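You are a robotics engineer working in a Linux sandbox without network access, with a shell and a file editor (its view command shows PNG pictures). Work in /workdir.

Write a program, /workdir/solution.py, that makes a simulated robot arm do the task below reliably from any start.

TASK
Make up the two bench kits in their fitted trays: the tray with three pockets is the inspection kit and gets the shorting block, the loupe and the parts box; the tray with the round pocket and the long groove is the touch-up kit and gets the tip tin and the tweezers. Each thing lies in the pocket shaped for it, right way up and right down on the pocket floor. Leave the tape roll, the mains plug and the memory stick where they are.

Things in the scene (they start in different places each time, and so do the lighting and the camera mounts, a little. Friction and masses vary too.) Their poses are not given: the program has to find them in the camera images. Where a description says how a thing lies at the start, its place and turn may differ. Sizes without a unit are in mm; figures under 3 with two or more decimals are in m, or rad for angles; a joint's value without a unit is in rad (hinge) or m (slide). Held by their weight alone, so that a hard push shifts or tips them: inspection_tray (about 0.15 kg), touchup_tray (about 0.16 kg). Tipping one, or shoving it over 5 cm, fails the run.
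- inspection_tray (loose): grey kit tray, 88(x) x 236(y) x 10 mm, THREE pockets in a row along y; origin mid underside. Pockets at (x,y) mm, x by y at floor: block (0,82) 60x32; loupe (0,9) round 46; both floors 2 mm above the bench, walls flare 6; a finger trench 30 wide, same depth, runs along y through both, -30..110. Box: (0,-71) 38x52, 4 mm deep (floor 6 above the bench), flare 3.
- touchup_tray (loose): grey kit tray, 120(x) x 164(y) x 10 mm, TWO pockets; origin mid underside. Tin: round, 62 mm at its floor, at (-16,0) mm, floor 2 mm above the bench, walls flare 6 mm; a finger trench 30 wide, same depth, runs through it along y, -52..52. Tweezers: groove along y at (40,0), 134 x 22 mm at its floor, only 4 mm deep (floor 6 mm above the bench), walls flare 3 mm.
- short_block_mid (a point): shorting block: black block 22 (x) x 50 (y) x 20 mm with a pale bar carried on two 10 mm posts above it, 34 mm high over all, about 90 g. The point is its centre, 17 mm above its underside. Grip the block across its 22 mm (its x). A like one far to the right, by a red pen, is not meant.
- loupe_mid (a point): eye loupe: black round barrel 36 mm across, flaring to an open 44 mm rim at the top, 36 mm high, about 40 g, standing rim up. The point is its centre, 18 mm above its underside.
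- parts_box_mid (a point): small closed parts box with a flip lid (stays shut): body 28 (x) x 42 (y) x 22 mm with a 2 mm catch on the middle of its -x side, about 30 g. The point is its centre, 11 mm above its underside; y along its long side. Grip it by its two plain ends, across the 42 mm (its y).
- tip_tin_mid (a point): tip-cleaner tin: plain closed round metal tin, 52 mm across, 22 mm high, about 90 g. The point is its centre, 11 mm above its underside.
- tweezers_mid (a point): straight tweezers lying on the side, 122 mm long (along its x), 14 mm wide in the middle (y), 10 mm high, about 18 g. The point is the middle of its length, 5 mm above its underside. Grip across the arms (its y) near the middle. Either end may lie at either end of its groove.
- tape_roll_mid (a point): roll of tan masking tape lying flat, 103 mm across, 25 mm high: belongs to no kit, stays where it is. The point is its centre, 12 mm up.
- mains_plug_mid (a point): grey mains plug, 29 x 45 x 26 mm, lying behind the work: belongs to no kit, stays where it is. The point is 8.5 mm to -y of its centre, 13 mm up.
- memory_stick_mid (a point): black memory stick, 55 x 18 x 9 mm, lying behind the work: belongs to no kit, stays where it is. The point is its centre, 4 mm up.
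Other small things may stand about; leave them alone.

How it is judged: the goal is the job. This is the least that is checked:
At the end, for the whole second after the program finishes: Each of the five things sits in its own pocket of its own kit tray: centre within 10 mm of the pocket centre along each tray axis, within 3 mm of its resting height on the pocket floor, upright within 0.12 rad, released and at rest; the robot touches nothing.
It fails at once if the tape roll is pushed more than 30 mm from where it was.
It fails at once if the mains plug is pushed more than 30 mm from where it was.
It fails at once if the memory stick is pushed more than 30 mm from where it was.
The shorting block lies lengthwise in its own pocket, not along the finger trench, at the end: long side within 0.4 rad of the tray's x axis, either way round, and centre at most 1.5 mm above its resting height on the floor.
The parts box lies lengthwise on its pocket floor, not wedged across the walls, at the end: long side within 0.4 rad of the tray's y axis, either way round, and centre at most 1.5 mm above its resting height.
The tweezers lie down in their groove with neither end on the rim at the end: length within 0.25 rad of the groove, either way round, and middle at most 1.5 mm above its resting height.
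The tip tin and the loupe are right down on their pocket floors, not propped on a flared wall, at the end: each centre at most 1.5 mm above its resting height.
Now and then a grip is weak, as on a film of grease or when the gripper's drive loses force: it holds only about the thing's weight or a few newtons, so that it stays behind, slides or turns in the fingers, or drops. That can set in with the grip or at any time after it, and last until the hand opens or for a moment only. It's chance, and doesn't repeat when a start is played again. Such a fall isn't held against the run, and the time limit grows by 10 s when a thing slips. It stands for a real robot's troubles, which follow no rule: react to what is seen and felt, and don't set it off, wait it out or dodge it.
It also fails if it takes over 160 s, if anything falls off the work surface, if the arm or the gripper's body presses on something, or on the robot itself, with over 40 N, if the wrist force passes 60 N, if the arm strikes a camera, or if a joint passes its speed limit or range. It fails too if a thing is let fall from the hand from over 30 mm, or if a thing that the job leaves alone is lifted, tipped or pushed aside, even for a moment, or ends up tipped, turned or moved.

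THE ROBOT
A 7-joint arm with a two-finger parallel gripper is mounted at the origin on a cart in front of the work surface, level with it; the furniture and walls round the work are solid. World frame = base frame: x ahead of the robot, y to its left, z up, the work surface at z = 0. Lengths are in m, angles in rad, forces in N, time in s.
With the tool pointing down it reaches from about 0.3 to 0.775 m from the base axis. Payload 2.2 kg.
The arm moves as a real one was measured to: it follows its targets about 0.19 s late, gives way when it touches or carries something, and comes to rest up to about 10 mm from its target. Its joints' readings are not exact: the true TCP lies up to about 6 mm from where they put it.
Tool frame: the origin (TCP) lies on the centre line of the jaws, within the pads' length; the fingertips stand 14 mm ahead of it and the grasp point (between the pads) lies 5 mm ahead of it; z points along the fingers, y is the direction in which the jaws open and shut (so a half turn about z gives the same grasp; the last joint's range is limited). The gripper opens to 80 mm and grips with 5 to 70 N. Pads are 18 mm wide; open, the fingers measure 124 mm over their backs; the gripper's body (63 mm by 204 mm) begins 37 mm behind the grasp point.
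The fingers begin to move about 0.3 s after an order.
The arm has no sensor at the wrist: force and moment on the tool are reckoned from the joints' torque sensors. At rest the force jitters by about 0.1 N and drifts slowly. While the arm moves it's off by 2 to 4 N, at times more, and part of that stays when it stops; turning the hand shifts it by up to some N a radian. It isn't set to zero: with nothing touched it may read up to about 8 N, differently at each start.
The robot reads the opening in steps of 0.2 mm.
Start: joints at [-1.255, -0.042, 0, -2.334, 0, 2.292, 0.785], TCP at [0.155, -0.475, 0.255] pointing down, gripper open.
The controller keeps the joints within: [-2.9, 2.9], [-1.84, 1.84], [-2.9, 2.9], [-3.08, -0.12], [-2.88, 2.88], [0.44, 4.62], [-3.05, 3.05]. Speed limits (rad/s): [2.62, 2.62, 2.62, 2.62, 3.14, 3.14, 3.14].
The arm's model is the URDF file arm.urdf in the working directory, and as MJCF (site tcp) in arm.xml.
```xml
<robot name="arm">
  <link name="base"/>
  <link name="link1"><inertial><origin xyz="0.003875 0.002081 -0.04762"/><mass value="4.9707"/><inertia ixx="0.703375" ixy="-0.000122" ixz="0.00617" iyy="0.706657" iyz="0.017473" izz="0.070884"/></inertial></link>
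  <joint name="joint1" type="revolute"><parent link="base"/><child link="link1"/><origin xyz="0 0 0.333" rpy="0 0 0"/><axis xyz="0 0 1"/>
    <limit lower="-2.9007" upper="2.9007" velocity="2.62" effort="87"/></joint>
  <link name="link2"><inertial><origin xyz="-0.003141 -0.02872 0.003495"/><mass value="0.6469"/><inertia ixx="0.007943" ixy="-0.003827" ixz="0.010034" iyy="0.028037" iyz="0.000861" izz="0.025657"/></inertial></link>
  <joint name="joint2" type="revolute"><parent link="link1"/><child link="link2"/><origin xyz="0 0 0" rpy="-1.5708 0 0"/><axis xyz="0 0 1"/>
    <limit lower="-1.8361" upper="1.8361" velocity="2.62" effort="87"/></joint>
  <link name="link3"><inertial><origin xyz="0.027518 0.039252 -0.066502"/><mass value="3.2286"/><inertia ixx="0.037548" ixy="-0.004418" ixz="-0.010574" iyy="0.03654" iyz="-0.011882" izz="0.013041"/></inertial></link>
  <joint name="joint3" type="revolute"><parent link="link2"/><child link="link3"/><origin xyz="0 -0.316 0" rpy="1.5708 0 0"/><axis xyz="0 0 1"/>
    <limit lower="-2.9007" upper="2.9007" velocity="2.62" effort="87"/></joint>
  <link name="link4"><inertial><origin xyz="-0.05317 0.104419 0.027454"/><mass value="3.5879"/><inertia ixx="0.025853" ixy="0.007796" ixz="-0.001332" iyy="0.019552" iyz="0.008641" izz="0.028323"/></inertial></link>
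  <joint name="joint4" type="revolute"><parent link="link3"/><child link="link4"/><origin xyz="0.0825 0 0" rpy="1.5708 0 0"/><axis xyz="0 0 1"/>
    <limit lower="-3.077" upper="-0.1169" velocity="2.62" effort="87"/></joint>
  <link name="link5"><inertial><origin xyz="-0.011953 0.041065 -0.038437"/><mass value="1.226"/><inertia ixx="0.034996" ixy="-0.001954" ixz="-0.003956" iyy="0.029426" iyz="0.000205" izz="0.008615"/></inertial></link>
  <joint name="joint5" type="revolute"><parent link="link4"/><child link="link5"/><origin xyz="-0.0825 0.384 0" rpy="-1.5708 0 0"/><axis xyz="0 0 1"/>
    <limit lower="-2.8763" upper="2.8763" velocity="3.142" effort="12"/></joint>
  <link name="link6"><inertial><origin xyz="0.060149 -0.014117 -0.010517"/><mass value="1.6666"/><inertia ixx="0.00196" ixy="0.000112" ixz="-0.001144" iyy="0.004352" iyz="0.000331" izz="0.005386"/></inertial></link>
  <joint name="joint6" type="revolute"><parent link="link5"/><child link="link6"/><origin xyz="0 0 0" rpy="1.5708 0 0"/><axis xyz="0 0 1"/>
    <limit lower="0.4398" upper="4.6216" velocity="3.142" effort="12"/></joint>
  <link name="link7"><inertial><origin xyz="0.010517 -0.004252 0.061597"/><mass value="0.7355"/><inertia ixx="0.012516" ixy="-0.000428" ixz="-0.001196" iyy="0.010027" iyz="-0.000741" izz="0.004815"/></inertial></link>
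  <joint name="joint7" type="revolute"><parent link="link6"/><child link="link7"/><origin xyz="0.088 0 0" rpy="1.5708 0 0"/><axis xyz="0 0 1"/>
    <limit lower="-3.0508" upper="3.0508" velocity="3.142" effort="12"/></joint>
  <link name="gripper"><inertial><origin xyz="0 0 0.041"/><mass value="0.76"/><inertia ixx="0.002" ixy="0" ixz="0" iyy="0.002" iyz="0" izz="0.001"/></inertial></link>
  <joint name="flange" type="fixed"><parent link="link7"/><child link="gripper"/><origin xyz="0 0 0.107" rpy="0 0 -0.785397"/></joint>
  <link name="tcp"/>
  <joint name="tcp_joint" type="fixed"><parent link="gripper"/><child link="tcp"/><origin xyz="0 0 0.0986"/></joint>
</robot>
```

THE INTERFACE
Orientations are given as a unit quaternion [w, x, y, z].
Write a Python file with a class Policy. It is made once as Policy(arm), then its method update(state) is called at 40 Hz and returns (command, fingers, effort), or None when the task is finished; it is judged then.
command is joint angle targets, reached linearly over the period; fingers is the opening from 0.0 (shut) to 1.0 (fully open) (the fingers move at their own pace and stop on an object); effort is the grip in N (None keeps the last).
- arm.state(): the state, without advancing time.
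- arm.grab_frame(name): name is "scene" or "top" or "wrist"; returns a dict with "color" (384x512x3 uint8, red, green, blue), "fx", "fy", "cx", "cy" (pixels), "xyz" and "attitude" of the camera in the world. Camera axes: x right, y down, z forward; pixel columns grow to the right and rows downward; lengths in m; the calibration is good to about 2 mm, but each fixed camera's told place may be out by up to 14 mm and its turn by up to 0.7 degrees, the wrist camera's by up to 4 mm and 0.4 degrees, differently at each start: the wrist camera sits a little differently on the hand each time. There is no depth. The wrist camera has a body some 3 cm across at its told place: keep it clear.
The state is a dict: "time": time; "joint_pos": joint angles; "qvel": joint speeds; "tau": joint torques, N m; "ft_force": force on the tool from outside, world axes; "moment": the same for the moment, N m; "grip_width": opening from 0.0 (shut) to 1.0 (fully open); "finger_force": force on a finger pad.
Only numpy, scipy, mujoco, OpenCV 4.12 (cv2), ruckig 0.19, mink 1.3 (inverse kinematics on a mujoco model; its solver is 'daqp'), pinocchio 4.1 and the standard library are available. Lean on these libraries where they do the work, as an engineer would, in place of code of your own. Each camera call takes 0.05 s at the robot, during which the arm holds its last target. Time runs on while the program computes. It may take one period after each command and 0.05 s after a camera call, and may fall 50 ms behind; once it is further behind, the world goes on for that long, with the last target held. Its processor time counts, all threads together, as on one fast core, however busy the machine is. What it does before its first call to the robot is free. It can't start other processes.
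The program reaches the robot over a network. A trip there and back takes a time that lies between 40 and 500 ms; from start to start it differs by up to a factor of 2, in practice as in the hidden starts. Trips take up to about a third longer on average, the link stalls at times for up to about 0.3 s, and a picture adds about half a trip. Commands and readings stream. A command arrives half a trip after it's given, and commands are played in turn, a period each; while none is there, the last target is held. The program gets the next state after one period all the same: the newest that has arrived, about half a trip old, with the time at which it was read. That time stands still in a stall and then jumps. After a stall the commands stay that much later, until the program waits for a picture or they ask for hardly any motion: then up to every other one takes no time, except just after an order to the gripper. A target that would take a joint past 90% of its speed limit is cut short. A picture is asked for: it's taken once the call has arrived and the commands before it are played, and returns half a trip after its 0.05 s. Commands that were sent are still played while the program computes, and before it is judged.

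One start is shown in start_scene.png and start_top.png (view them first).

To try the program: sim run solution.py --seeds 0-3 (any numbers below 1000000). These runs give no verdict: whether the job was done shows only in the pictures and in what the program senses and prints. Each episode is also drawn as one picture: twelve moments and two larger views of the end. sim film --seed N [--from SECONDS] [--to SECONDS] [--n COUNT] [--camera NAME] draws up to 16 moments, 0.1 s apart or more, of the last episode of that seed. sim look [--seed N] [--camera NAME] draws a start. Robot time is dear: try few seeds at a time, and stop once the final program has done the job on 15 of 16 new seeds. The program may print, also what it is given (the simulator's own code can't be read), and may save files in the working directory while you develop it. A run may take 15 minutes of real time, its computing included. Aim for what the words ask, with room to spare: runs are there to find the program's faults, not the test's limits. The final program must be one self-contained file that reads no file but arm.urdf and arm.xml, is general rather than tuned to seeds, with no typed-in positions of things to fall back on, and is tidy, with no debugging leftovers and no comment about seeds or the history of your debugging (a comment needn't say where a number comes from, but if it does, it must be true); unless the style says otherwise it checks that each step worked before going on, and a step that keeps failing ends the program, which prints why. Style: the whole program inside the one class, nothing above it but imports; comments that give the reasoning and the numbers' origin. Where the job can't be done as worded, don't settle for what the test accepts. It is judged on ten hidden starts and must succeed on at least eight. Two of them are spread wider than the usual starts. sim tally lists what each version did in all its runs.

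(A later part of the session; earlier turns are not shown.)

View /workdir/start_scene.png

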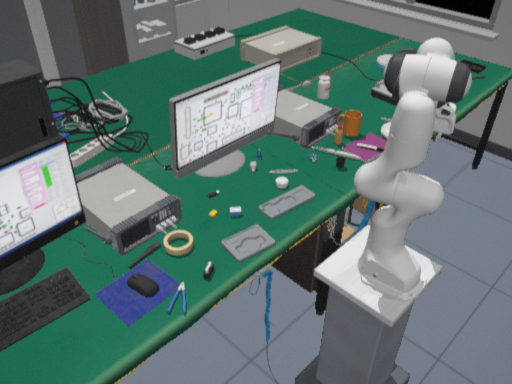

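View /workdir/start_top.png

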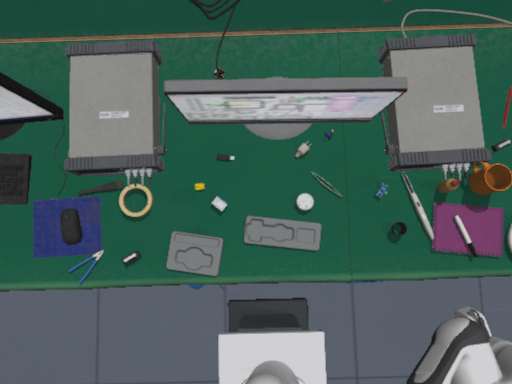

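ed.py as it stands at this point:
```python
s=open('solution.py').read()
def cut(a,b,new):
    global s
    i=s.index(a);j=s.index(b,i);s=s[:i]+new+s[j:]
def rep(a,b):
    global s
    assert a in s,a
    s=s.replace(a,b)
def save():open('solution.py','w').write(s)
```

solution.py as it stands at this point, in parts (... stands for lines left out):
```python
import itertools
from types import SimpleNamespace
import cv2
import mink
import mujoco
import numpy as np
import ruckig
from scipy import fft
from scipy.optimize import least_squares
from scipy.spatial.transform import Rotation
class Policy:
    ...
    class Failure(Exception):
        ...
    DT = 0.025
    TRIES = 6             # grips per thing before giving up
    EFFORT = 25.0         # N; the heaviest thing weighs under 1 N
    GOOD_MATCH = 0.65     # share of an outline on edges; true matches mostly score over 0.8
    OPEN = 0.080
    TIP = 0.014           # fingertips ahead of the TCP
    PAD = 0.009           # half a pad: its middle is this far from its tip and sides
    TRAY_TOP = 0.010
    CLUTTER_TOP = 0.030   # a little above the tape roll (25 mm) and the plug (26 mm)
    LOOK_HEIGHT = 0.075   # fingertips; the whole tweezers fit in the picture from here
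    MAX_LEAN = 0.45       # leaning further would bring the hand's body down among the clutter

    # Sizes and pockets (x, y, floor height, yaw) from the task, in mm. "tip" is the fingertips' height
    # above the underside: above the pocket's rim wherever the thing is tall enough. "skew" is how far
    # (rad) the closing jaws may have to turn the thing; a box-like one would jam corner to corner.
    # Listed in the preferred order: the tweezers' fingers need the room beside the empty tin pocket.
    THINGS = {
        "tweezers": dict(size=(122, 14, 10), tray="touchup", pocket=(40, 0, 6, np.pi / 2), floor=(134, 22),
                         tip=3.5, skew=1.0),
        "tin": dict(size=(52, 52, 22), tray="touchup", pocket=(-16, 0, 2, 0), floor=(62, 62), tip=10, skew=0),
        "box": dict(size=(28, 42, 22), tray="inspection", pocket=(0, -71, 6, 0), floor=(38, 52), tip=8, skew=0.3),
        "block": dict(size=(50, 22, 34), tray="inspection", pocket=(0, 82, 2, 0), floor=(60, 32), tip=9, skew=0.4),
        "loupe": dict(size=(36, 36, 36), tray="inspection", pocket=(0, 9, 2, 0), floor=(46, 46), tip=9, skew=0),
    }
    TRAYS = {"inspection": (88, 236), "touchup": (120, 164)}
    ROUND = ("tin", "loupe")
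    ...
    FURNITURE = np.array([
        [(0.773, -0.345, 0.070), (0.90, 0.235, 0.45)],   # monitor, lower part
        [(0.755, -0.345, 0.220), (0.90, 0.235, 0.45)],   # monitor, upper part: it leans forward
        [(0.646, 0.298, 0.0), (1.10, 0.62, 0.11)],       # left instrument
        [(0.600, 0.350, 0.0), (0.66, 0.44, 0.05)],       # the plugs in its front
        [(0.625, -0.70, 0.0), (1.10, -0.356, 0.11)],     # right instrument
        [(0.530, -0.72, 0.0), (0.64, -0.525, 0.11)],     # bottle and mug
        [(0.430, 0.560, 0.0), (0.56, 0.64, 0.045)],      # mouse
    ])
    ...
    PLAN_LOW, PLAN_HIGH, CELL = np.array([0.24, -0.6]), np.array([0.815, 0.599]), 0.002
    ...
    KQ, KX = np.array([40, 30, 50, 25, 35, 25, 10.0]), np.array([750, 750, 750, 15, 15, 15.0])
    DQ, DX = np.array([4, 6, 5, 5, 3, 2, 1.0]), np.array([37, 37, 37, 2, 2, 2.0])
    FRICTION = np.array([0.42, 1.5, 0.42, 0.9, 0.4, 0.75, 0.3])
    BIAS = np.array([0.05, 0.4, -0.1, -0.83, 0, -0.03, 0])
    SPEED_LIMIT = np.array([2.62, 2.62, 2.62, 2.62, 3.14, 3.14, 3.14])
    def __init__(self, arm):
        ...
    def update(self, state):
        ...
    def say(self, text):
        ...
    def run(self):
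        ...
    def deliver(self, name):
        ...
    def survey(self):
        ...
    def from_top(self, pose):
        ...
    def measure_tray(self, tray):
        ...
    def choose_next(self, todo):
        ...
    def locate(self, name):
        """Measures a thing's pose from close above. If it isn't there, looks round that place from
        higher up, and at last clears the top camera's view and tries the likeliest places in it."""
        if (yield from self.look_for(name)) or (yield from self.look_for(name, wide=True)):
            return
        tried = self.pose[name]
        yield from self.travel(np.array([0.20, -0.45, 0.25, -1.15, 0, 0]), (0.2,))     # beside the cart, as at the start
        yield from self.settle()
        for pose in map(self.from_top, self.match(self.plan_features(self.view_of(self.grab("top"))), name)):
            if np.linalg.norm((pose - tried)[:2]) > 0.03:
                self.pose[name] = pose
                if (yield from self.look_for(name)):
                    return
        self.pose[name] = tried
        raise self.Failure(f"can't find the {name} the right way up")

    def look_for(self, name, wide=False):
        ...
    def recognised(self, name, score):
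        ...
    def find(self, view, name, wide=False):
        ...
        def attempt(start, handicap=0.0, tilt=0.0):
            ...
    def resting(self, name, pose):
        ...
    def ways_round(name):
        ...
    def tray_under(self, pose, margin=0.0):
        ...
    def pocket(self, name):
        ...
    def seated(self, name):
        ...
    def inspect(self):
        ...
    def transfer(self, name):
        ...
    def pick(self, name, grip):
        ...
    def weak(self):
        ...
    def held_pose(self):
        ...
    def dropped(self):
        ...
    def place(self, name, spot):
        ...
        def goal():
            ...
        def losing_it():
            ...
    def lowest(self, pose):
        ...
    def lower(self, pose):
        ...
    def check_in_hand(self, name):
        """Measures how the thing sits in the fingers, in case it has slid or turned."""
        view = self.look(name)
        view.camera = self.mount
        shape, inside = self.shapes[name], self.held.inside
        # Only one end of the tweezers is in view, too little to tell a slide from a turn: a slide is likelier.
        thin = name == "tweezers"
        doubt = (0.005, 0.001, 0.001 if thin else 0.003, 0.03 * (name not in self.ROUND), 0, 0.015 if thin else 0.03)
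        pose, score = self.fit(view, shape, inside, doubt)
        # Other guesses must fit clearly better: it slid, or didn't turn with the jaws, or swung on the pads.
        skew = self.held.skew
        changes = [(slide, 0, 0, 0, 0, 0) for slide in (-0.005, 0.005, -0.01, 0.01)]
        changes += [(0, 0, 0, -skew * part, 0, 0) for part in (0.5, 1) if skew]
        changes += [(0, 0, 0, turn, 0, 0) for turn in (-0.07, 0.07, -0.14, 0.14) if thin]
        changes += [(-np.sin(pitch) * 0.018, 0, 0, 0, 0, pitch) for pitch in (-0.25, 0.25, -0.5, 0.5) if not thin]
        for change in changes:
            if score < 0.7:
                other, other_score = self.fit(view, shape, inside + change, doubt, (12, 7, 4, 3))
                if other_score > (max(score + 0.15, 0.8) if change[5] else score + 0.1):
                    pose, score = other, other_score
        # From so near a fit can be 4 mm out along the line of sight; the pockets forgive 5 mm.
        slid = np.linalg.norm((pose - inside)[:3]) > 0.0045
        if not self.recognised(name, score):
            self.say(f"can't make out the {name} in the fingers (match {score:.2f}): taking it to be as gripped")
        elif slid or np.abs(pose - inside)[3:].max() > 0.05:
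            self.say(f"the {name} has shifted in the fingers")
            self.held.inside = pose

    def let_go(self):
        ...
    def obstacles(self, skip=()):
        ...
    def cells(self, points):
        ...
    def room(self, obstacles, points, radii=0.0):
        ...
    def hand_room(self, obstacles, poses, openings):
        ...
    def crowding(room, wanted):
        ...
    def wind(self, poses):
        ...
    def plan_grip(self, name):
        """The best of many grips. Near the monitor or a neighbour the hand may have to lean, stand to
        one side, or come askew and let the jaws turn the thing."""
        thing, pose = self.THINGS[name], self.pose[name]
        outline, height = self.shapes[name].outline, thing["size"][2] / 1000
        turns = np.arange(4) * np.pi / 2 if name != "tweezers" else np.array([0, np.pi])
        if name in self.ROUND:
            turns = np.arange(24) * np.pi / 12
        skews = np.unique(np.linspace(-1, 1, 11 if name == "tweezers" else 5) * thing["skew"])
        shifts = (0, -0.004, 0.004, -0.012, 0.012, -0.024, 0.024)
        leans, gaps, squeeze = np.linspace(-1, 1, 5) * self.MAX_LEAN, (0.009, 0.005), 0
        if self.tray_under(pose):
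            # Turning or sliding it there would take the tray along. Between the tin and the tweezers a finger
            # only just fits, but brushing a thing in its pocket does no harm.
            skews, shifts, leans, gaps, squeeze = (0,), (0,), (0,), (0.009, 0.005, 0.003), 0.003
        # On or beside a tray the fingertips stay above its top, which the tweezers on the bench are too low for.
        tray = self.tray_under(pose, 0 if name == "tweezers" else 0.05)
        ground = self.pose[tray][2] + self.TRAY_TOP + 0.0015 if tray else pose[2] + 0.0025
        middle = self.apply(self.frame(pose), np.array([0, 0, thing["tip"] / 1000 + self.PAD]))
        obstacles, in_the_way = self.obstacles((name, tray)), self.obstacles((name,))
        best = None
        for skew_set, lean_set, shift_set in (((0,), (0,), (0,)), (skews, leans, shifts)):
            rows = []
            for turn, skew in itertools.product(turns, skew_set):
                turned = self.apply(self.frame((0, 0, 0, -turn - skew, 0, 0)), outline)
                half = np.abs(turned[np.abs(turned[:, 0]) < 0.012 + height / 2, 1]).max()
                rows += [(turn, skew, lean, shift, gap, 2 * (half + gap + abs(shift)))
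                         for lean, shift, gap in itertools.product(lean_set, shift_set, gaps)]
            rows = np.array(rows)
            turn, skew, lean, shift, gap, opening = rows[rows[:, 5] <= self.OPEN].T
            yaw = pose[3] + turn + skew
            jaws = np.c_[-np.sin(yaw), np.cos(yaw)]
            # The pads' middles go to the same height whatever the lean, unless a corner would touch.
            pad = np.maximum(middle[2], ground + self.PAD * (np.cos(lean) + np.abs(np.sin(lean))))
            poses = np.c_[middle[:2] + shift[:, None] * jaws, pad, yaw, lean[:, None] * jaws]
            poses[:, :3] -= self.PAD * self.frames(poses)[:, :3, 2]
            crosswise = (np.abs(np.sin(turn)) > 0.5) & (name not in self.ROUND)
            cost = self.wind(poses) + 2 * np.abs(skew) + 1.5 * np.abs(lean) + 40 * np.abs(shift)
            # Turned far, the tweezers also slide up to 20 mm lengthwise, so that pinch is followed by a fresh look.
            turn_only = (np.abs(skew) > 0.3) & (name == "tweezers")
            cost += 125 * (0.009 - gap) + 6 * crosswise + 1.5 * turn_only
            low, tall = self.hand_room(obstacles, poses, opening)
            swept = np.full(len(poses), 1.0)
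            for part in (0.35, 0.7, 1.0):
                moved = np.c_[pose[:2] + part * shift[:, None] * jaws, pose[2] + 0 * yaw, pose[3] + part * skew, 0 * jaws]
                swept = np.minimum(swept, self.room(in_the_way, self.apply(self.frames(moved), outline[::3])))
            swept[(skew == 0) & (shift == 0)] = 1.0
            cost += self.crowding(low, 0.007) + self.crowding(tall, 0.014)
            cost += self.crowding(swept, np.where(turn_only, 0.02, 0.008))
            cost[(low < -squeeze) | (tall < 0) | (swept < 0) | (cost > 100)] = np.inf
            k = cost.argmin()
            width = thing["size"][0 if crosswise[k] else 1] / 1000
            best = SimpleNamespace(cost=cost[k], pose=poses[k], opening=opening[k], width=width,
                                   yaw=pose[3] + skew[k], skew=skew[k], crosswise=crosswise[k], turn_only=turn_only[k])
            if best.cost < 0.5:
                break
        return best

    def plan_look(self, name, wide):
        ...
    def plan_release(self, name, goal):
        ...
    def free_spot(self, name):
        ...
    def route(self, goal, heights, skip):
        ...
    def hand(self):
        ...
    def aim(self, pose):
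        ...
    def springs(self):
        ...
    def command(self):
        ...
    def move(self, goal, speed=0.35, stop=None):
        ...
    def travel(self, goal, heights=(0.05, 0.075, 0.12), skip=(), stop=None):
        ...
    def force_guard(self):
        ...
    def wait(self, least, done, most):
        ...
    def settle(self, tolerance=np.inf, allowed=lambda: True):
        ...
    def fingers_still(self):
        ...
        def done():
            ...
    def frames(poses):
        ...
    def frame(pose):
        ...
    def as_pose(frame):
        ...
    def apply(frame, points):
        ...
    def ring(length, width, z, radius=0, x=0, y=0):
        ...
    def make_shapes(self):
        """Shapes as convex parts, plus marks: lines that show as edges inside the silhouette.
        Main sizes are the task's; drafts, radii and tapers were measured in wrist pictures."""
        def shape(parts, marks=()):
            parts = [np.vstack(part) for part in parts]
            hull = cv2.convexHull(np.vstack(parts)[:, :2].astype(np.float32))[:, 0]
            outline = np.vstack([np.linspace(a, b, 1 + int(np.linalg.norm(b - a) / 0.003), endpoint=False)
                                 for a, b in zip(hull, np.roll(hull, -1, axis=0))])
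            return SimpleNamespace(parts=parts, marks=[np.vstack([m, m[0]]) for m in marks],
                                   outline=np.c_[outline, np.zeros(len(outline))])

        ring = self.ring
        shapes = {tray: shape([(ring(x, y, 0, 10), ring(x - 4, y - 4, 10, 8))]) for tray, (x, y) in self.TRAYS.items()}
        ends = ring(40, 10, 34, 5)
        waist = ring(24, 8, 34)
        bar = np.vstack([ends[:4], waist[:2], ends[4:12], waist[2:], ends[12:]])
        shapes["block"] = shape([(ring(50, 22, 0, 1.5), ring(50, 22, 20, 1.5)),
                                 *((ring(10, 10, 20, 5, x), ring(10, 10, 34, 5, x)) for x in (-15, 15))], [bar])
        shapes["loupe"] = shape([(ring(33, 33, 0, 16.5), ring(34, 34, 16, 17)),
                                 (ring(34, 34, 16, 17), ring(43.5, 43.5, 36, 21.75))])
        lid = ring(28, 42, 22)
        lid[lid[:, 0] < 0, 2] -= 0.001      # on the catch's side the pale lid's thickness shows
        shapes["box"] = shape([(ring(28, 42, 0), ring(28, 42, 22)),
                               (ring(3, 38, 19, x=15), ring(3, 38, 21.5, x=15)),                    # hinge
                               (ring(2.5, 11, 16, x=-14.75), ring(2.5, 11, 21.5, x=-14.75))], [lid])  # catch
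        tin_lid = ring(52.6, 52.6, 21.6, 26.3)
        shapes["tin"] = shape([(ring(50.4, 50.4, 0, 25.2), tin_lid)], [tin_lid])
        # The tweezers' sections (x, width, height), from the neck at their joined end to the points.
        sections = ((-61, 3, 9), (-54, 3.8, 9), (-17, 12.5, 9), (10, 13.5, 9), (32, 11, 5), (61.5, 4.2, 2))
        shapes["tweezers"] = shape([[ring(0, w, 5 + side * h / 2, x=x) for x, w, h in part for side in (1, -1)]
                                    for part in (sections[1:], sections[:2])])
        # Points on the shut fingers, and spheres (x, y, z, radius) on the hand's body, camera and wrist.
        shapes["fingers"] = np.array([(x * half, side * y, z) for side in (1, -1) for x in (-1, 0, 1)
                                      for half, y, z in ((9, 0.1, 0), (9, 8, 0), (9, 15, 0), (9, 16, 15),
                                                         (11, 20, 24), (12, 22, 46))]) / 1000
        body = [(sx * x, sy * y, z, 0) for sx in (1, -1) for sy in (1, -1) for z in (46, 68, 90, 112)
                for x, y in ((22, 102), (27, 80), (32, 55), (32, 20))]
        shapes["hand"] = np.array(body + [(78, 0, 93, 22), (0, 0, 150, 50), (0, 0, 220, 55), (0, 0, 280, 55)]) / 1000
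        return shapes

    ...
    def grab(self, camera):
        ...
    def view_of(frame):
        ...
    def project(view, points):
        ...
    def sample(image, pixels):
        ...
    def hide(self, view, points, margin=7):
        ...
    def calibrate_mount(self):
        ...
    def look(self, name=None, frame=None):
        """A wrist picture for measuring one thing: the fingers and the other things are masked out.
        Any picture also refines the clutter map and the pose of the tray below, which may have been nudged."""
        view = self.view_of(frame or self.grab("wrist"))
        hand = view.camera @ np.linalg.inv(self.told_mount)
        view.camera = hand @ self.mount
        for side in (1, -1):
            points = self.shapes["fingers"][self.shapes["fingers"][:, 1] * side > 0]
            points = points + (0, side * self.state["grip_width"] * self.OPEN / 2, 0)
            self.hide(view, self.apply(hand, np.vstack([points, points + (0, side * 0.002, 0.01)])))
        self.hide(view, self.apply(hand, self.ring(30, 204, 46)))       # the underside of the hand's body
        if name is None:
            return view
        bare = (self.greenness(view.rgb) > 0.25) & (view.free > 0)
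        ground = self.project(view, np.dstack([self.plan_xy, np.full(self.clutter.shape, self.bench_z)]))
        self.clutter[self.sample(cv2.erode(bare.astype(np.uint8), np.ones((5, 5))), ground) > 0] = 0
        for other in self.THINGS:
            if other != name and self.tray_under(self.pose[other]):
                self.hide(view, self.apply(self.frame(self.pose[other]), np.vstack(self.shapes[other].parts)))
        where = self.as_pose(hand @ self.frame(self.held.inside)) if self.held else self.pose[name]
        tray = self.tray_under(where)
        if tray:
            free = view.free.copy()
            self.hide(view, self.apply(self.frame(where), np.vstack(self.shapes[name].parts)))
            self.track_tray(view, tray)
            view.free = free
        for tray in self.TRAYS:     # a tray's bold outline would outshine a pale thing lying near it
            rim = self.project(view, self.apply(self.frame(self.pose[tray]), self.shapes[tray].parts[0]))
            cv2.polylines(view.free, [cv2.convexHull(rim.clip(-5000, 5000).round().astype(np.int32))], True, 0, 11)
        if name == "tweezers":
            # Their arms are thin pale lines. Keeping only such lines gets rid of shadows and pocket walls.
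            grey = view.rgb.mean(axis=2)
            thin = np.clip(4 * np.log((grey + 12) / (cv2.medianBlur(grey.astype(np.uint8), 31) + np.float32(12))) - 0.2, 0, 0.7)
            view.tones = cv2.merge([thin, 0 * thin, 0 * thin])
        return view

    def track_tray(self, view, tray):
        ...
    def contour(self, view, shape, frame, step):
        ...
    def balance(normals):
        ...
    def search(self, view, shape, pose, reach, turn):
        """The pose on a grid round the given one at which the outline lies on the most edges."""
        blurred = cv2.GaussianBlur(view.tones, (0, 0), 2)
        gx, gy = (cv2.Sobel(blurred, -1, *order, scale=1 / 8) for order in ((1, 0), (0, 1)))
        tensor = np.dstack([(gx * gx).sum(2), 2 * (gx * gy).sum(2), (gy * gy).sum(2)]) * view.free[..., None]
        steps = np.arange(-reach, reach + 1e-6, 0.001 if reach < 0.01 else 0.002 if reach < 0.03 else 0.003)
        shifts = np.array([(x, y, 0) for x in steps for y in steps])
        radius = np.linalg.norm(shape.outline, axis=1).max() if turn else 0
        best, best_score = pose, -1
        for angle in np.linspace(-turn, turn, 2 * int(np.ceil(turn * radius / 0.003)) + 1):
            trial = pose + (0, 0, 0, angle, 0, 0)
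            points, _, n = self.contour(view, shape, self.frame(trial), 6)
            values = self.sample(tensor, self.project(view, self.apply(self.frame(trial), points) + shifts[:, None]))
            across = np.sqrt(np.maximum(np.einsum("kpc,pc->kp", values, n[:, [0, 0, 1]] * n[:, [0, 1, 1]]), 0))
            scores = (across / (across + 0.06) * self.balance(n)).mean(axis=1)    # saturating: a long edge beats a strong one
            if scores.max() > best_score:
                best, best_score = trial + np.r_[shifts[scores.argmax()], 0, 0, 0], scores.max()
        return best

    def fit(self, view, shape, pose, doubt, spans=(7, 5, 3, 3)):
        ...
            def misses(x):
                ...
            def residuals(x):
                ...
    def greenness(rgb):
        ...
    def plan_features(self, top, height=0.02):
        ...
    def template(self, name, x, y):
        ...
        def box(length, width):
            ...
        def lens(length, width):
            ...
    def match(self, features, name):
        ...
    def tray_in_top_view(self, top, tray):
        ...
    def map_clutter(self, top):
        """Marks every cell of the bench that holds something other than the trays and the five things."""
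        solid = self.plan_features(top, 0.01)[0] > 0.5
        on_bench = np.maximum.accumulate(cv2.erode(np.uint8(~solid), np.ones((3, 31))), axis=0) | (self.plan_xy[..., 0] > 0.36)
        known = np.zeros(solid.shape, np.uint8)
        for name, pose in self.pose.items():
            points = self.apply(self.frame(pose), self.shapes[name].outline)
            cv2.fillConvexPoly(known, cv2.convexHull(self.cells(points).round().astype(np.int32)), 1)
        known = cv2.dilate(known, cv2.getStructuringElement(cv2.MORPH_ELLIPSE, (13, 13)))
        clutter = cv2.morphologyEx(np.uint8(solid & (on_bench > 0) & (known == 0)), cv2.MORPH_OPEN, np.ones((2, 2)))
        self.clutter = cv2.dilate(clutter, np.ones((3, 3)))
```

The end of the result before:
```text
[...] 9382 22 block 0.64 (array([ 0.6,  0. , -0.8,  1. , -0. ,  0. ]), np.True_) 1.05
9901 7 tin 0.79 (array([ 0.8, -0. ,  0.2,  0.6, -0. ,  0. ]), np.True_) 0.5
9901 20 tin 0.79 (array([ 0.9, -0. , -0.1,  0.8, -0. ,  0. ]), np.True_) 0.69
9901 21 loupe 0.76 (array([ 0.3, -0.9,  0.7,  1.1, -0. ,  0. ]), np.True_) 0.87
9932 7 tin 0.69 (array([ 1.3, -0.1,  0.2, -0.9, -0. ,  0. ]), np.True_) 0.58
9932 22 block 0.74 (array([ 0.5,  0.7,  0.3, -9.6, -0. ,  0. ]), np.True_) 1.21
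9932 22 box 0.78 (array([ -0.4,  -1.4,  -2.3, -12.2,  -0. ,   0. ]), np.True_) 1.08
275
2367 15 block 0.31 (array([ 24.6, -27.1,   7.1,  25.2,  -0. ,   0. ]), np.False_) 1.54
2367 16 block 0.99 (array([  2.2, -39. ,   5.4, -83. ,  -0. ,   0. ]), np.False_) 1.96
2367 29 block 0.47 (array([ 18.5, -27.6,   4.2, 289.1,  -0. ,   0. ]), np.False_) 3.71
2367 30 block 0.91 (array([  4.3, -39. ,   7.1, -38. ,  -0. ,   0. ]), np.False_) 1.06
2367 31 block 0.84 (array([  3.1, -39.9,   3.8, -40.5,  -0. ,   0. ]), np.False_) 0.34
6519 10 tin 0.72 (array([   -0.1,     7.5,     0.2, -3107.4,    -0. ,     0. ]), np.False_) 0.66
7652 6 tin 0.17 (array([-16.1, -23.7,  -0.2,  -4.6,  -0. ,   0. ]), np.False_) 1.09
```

```bash
cd /workdir && python - <<'E'
from ed import *
rep('''        yield from self.travel(np.array([0.20, -0.45, 0.25, -1.15, 0, 0]), (0.2,))     # beside the cart, as at the start
''','''        yield from self.travel(self.PARKED, (0.2,))
''')
rep('''    MAX_LEAN = 0.45       # leaning further would bring the hand's body down among the clutter
''','''    MAX_LEAN = 0.45       # leaning further would bring the hand's body down among the clutter
    PARKED = np.array([0.20, -0.45, 0.25, -1.15, 0, 0])     # near the start pose, out of the top camera's way
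''')
rep('''                moved = np.c_[pose[:2] + part * shift[:, None] * jaws, pose[2] + 0 * yaw, pose[3] + part * skew, 0 * jaws]
''','''                xy = pose[:2] + part * shift[:, None] * jaws
                moved = np.c_[xy, pose[2] + 0 * yaw, pose[3] + part * skew, 0 * jaws]
''')
rep('''            swept = np.full(len(poses), 1.0)
''','''            swept = np.full(len(poses), 1.0)    # the thing's own clearance while the jaws turn and centre it
''')
rep('''            thin = np.clip(4 * np.log((grey + 12) / (cv2.medianBlur(grey.astype(np.uint8), 31) + np.float32(12))) - 0.2, 0, 0.7)
''','''            around = cv2.medianBlur(grey.astype(np.uint8), 31).astype(np.float32)
            thin = np.clip(4 * np.log((grey + 12) / (around + 12)) - 0.2, 0, 0.7)
''')
rep('''            scores = (across / (across + 0.06) * self.balance(n)).mean(axis=1)    # saturating: a long edge beats a strong one
''','''            # Each point's share saturates, so that a long edge beats a strong one.
            scores = (across / (across + 0.06) * self.balance(n)).mean(axis=1)
''')
rep('''        on_bench = np.maximum.accumulate(cv2.erode(np.uint8(~solid), np.ones((3, 31))), axis=0) | (self.plan_xy[..., 0] > 0.36)
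''','''        # The bench begins at the first wide strip of mat; what lies before it is the floor.
        mat = cv2.erode(np.uint8(~solid), np.ones((3, 31)))
        on_bench = np.maximum.accumulate(mat, axis=0) | (self.plan_xy[..., 0] > 0.36)
''')
rep("# Only one end of the tweezers is in view, too little","# Mostly one end of the tweezers is in view, too little")
rep('''            cost += 125 * (0.009 - gap) + 6 * crosswise + 1.5 * turn_only
''','''            # Gripping across the wrong sides is a last resort: it costs as much as a 3 mm gap to the furniture.
            cost += 125 * (0.009 - gap) + 6 * crosswise + 1.5 * turn_only
''')
rep('''        one side, or come askew and let the jaws turn the thing."""''','''        one side, or come askew and let the jaws turn the thing. The plain upright grips are tried first."""''')
rep('''        body = [(sx * x''','''        body = [(sx * x''')
save()
E
awk 'length>120{print FILENAME": "FNR": "length}' solution.py; python -m pyflakes solution.py 2>&1|head; grep -n -i "debug\|seed" solution.py; for w in $(grep -o "def [a-z_]*" solution.py | cut -c5-) $(grep -o "^    [A-Z_]\{2,\}" solution.py); do c=$(grep -c "\b$w\b" solution.py); [ $c -lt 2 ] && echo unused $w; done; sed -n 118,300p solution.py
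```

```text
solution.py: 987: 124
solution.py: 1031: 121
solution.py: 1058: 123
unused __init__

    def run(self):
        try:
            yield from self.survey()
            todo, put_off = list(self.THINGS), []
            while todo:
                name = self.choose_next(todo)
                todo.remove(name)
                try:
                    yield from self.deliver(name)
                except self.Failure as why:     # it may go better with the other things out of the way
                    self.say(f"{why}; leaving it until last")
                    put_off.append(name)
            for name in put_off:
                yield from self.deliver(name)
            for name in (yield from self.inspect()):
                yield from self.deliver(name)
            self.say("both kits are complete")
        except self.Failure as why:
            self.say(f"giving up: {why}")

    def deliver(self, name):
        yield from self.locate(name)
        tries = 0
        while not self.seated(name):
            if tries == self.TRIES:
                raise self.Failure(f"the {name} is not in its pocket after {tries} tries")
            tries += 1
            yield from self.transfer(name)
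            yield from self.locate(name)
        self.say(f"{name} seated")

    def survey(self):
        """Finds everything in the top picture, then measures the hand's camera and both trays."""
        top = self.view_of(self.grab("top"))
        frame = self.grab("wrist")
        self.told_mount = np.linalg.inv(self.hand()) @ self.view_of(frame).camera
        self.mount = self.told_mount
        features = self.plan_features(top)
        self.pose = {name: self.match(features, name)[0] for name in (*self.TRAYS, *self.THINGS)}
        for tray in self.TRAYS:
            self.pose[tray] = self.tray_in_top_view(top, tray)
        rough = {tray: self.pose[tray] for tray in self.TRAYS}
        self.map_clutter(top)
        for tray in sorted(self.TRAYS, key=lambda t: rough[t][1]):
            yield from self.measure_tray(tray)
        # The trays, now seen by both cameras, show how far the top camera's told pose is out.
        seen, true = (np.vstack([self.apply(self.frame(poses[t]), self.shapes[t].parts[0])[:, :2]
                                 for t in self.TRAYS]) for poses in (rough, self.pose))
        self.top_error = cv2.estimateAffinePartial2D(seen, true)[0]
        self.bench_z = np.mean([self.pose[tray][2] for tray in self.TRAYS])
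        for name in self.THINGS:
            self.pose[name] = self.from_top(self.pose[name])
        to_cells = np.array([[0, 1, -self.PLAN_LOW[1]], [1, 0, -self.PLAN_LOW[0]], [0, 0, self.CELL]]) / self.CELL
        warp = to_cells @ np.vstack([self.top_error, (0, 0, 1)]) @ np.linalg.inv(to_cells)
        self.clutter = cv2.warpAffine(self.clutter, warp[:2], self.clutter.shape[::-1], flags=cv2.INTER_NEAREST)

    def from_top(self, pose):
        return np.r_[self.top_error @ np.r_[pose[:2], 1], self.bench_z, pose[3:]]

    def measure_tray(self, tray):
        for height in (0.14, 0.17):     # the 236 mm tray fits in the picture, with 30 mm of doubt
            yield from self.travel(np.r_[self.pose[tray][:2] - (0.02, 0), height, 0, 0, 0])
            yield from self.settle()
            if self.mount is self.told_mount:
                self.calibrate_mount()
            view = self.look()
            pose = self.search(view, self.shapes[tray], self.pose[tray], 0.036, 0.03)
            pose, score = self.fit(view, self.shapes[tray], pose, (0.01, 0.01, 0.006, 0.1, 0, 0))
            if score > self.GOOD_MATCH:
                self.pose[tray] = pose
                return
        raise self.Failure(f"can't make out the {tray} tray")

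    def choose_next(self, todo):
        """The first thing with a roomy grip, else the least cramped: moving one may free another."""
        costs = []
        for name in todo:
            costs.append(self.plan_grip(name).cost)
            if costs[-1] < 1.0:
                break
        return todo[int(np.argmin(costs))]

    def locate(self, name):
        """Measures a thing's pose from close above. If it isn't there, looks round that place from
        higher up, and at last clears the top camera's view and tries the likeliest places in it."""
        if (yield from self.look_for(name)) or (yield from self.look_for(name, wide=True)):
            return
        tried = self.pose[name]
        yield from self.travel(self.PARKED, (0.2,))
        yield from self.settle()
        for pose in map(self.from_top, self.match(self.plan_features(self.view_of(self.grab("top"))), name)):
            if np.linalg.norm((pose - tried)[:2]) > 0.03:
                self.pose[name] = pose
                if (yield from self.look_for(name)):
                    return
        self.pose[name] = tried
        raise self.Failure(f"can't find the {name} the right way up")

    def look_for(self, name, wide=False):
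        yield from self.travel(self.plan_look(name, wide))
        yield from self.settle()
        pose, score = self.find(self.look(name), name, wide)
        if not self.recognised(name, score):
            self.say(f"{name} not seen where expected (match {score:.2f})")
            return False
        self.pose[name] = pose
        if wide:
            yield from self.look_for(name)
        return True

    def recognised(self, name, score):
        """The grey tin over the grey tray shows only part of its outline; an empty pocket scores under 0.4."""
        return score > (0.5 if name == "tin" else self.GOOD_MATCH)

    def find(self, view, name, wide=False):
        """The thing's best-fitting pose near the believed one, and its score."""
        shape, spin = self.shapes[name], float(name not in self.ROUND)
        fits = []

        def attempt(start, handicap=0.0, tilt=0.0):
            # The tweezers are too thin to show their height, which varies little anyway.
            height = 0.0007 if name == "tweezers" else 0.004 if self.tray_under(start, 0.02) else 0.001
            pose, score = self.fit(view, shape, start, (0.01, 0.01, height, 0.2 * spin, tilt, tilt))
            fits.append((score - handicap, pose))
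            return pose

        for turn in self.ways_round(name):
            guess = self.resting(name, self.pose[name] + (0, 0, 0, turn, 0, 0))
            found = self.search(view, shape, guess, 0.075 if wide else 0.016, spin * (np.pi / 2 if wide else 0.3))
            for start in (self.resting(name, found), guess):
                # Among a tray's many lines, the believed way round gets the benefit of the doubt.
                attempt(start, 0.15 if turn and not wide and self.tray_under(start) else 0)
        score, pose = max(fits, key=lambda fit: fit[0])
        if score < 0.8 and name != "tweezers" and self.tray_under(pose, 0.02):
            for height in (0.002, 0.006, 0.010):    # on a floor, across a rim or on the top
                start = self.search(view, shape, np.r_[pose[:2], self.bench_z + height, pose[3:]], 0.012, 0.15 * spin)
                attempt(attempt(start), 0.1, 0.1)   # more freedom always fits a little better
        score, pose = max(fits, key=lambda fit: fit[0])
        return pose, score

    def resting(self, name, pose):
        """The pose made level, at the height at which the thing would most likely rest there."""
        tray, floor = self.tray_under(pose), self.pocket(name)[:3, 3]
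        height = self.pose[tray][2] + 0.008 if tray else self.bench_z
        return np.r_[pose[:2], floor[2] if np.linalg.norm(pose[:2] - floor[:2]) < 0.01 else height, pose[3], 0, 0]

    @staticmethod
    def ways_round(name):
        """The turns to try in fitting: the two ends of the tweezers differ, and so do the box's hinge and catch."""
        return (0, np.pi) if name in ("tweezers", "box") else (0,)

    def tray_under(self, pose, margin=0.0):
        """The tray that the place is over, or nearest to within the margin; else None."""
        beyond = {tray: np.max(np.abs(self.apply(np.linalg.inv(self.frame(self.pose[tray])), pose[:3])[:2])
                               - np.array(size) / 2000) for tray, size in self.TRAYS.items()}
        tray = min(beyond, key=beyond.get)
        return tray if beyond[tray] < margin else None

    def pocket(self, name):
        thing = self.THINGS[name]
        x, y, z, yaw = thing["pocket"]
        return self.frame(self.pose[thing["tray"]]) @ self.frame((x / 1000, y / 1000, z / 1000, yaw, 0, 0))

    def seated(self, name):
        """True if the thing's whole underside is within its pocket's floor: then no wall can prop it."""
        local = np.linalg.inv(self.pocket(name)) @ self.frame(self.pose[name])
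        floor, size = (np.array(self.THINGS[name][key][:2]) / 2000 for key in ("floor", "size"))
        if name in self.ROUND:
            over = np.linalg.norm(local[:2, 3]) + size[0] - floor[0]
        else:
            # The box's hinge and catch overhang the floor without touching the walls.
            outline = self.shapes[name].parts[0] if name == "box" else self.shapes[name].outline
            over = (np.abs(self.apply(local, outline)[:, :2]) - floor).max()
        # One that slid down a wall rests right against it, so 0.5 mm is allowed for the measurement.
        return over < 0.0005 and local[2, 3] < 0.006 and local[2, 2] > np.cos(0.1)

    def inspect(self):
        """A last look at both kits, since placing one thing may disturb another. Returns what needs a closer one."""
        doubtful = []
        for tray in sorted(self.TRAYS, key=lambda t: abs(self.pose[t][1] - self.target[1])):
            yield from self.travel(np.r_[self.pose[tray][:2] - (0.04, 0), 0.12, 0, 0, 0])
            yield from self.settle()
```

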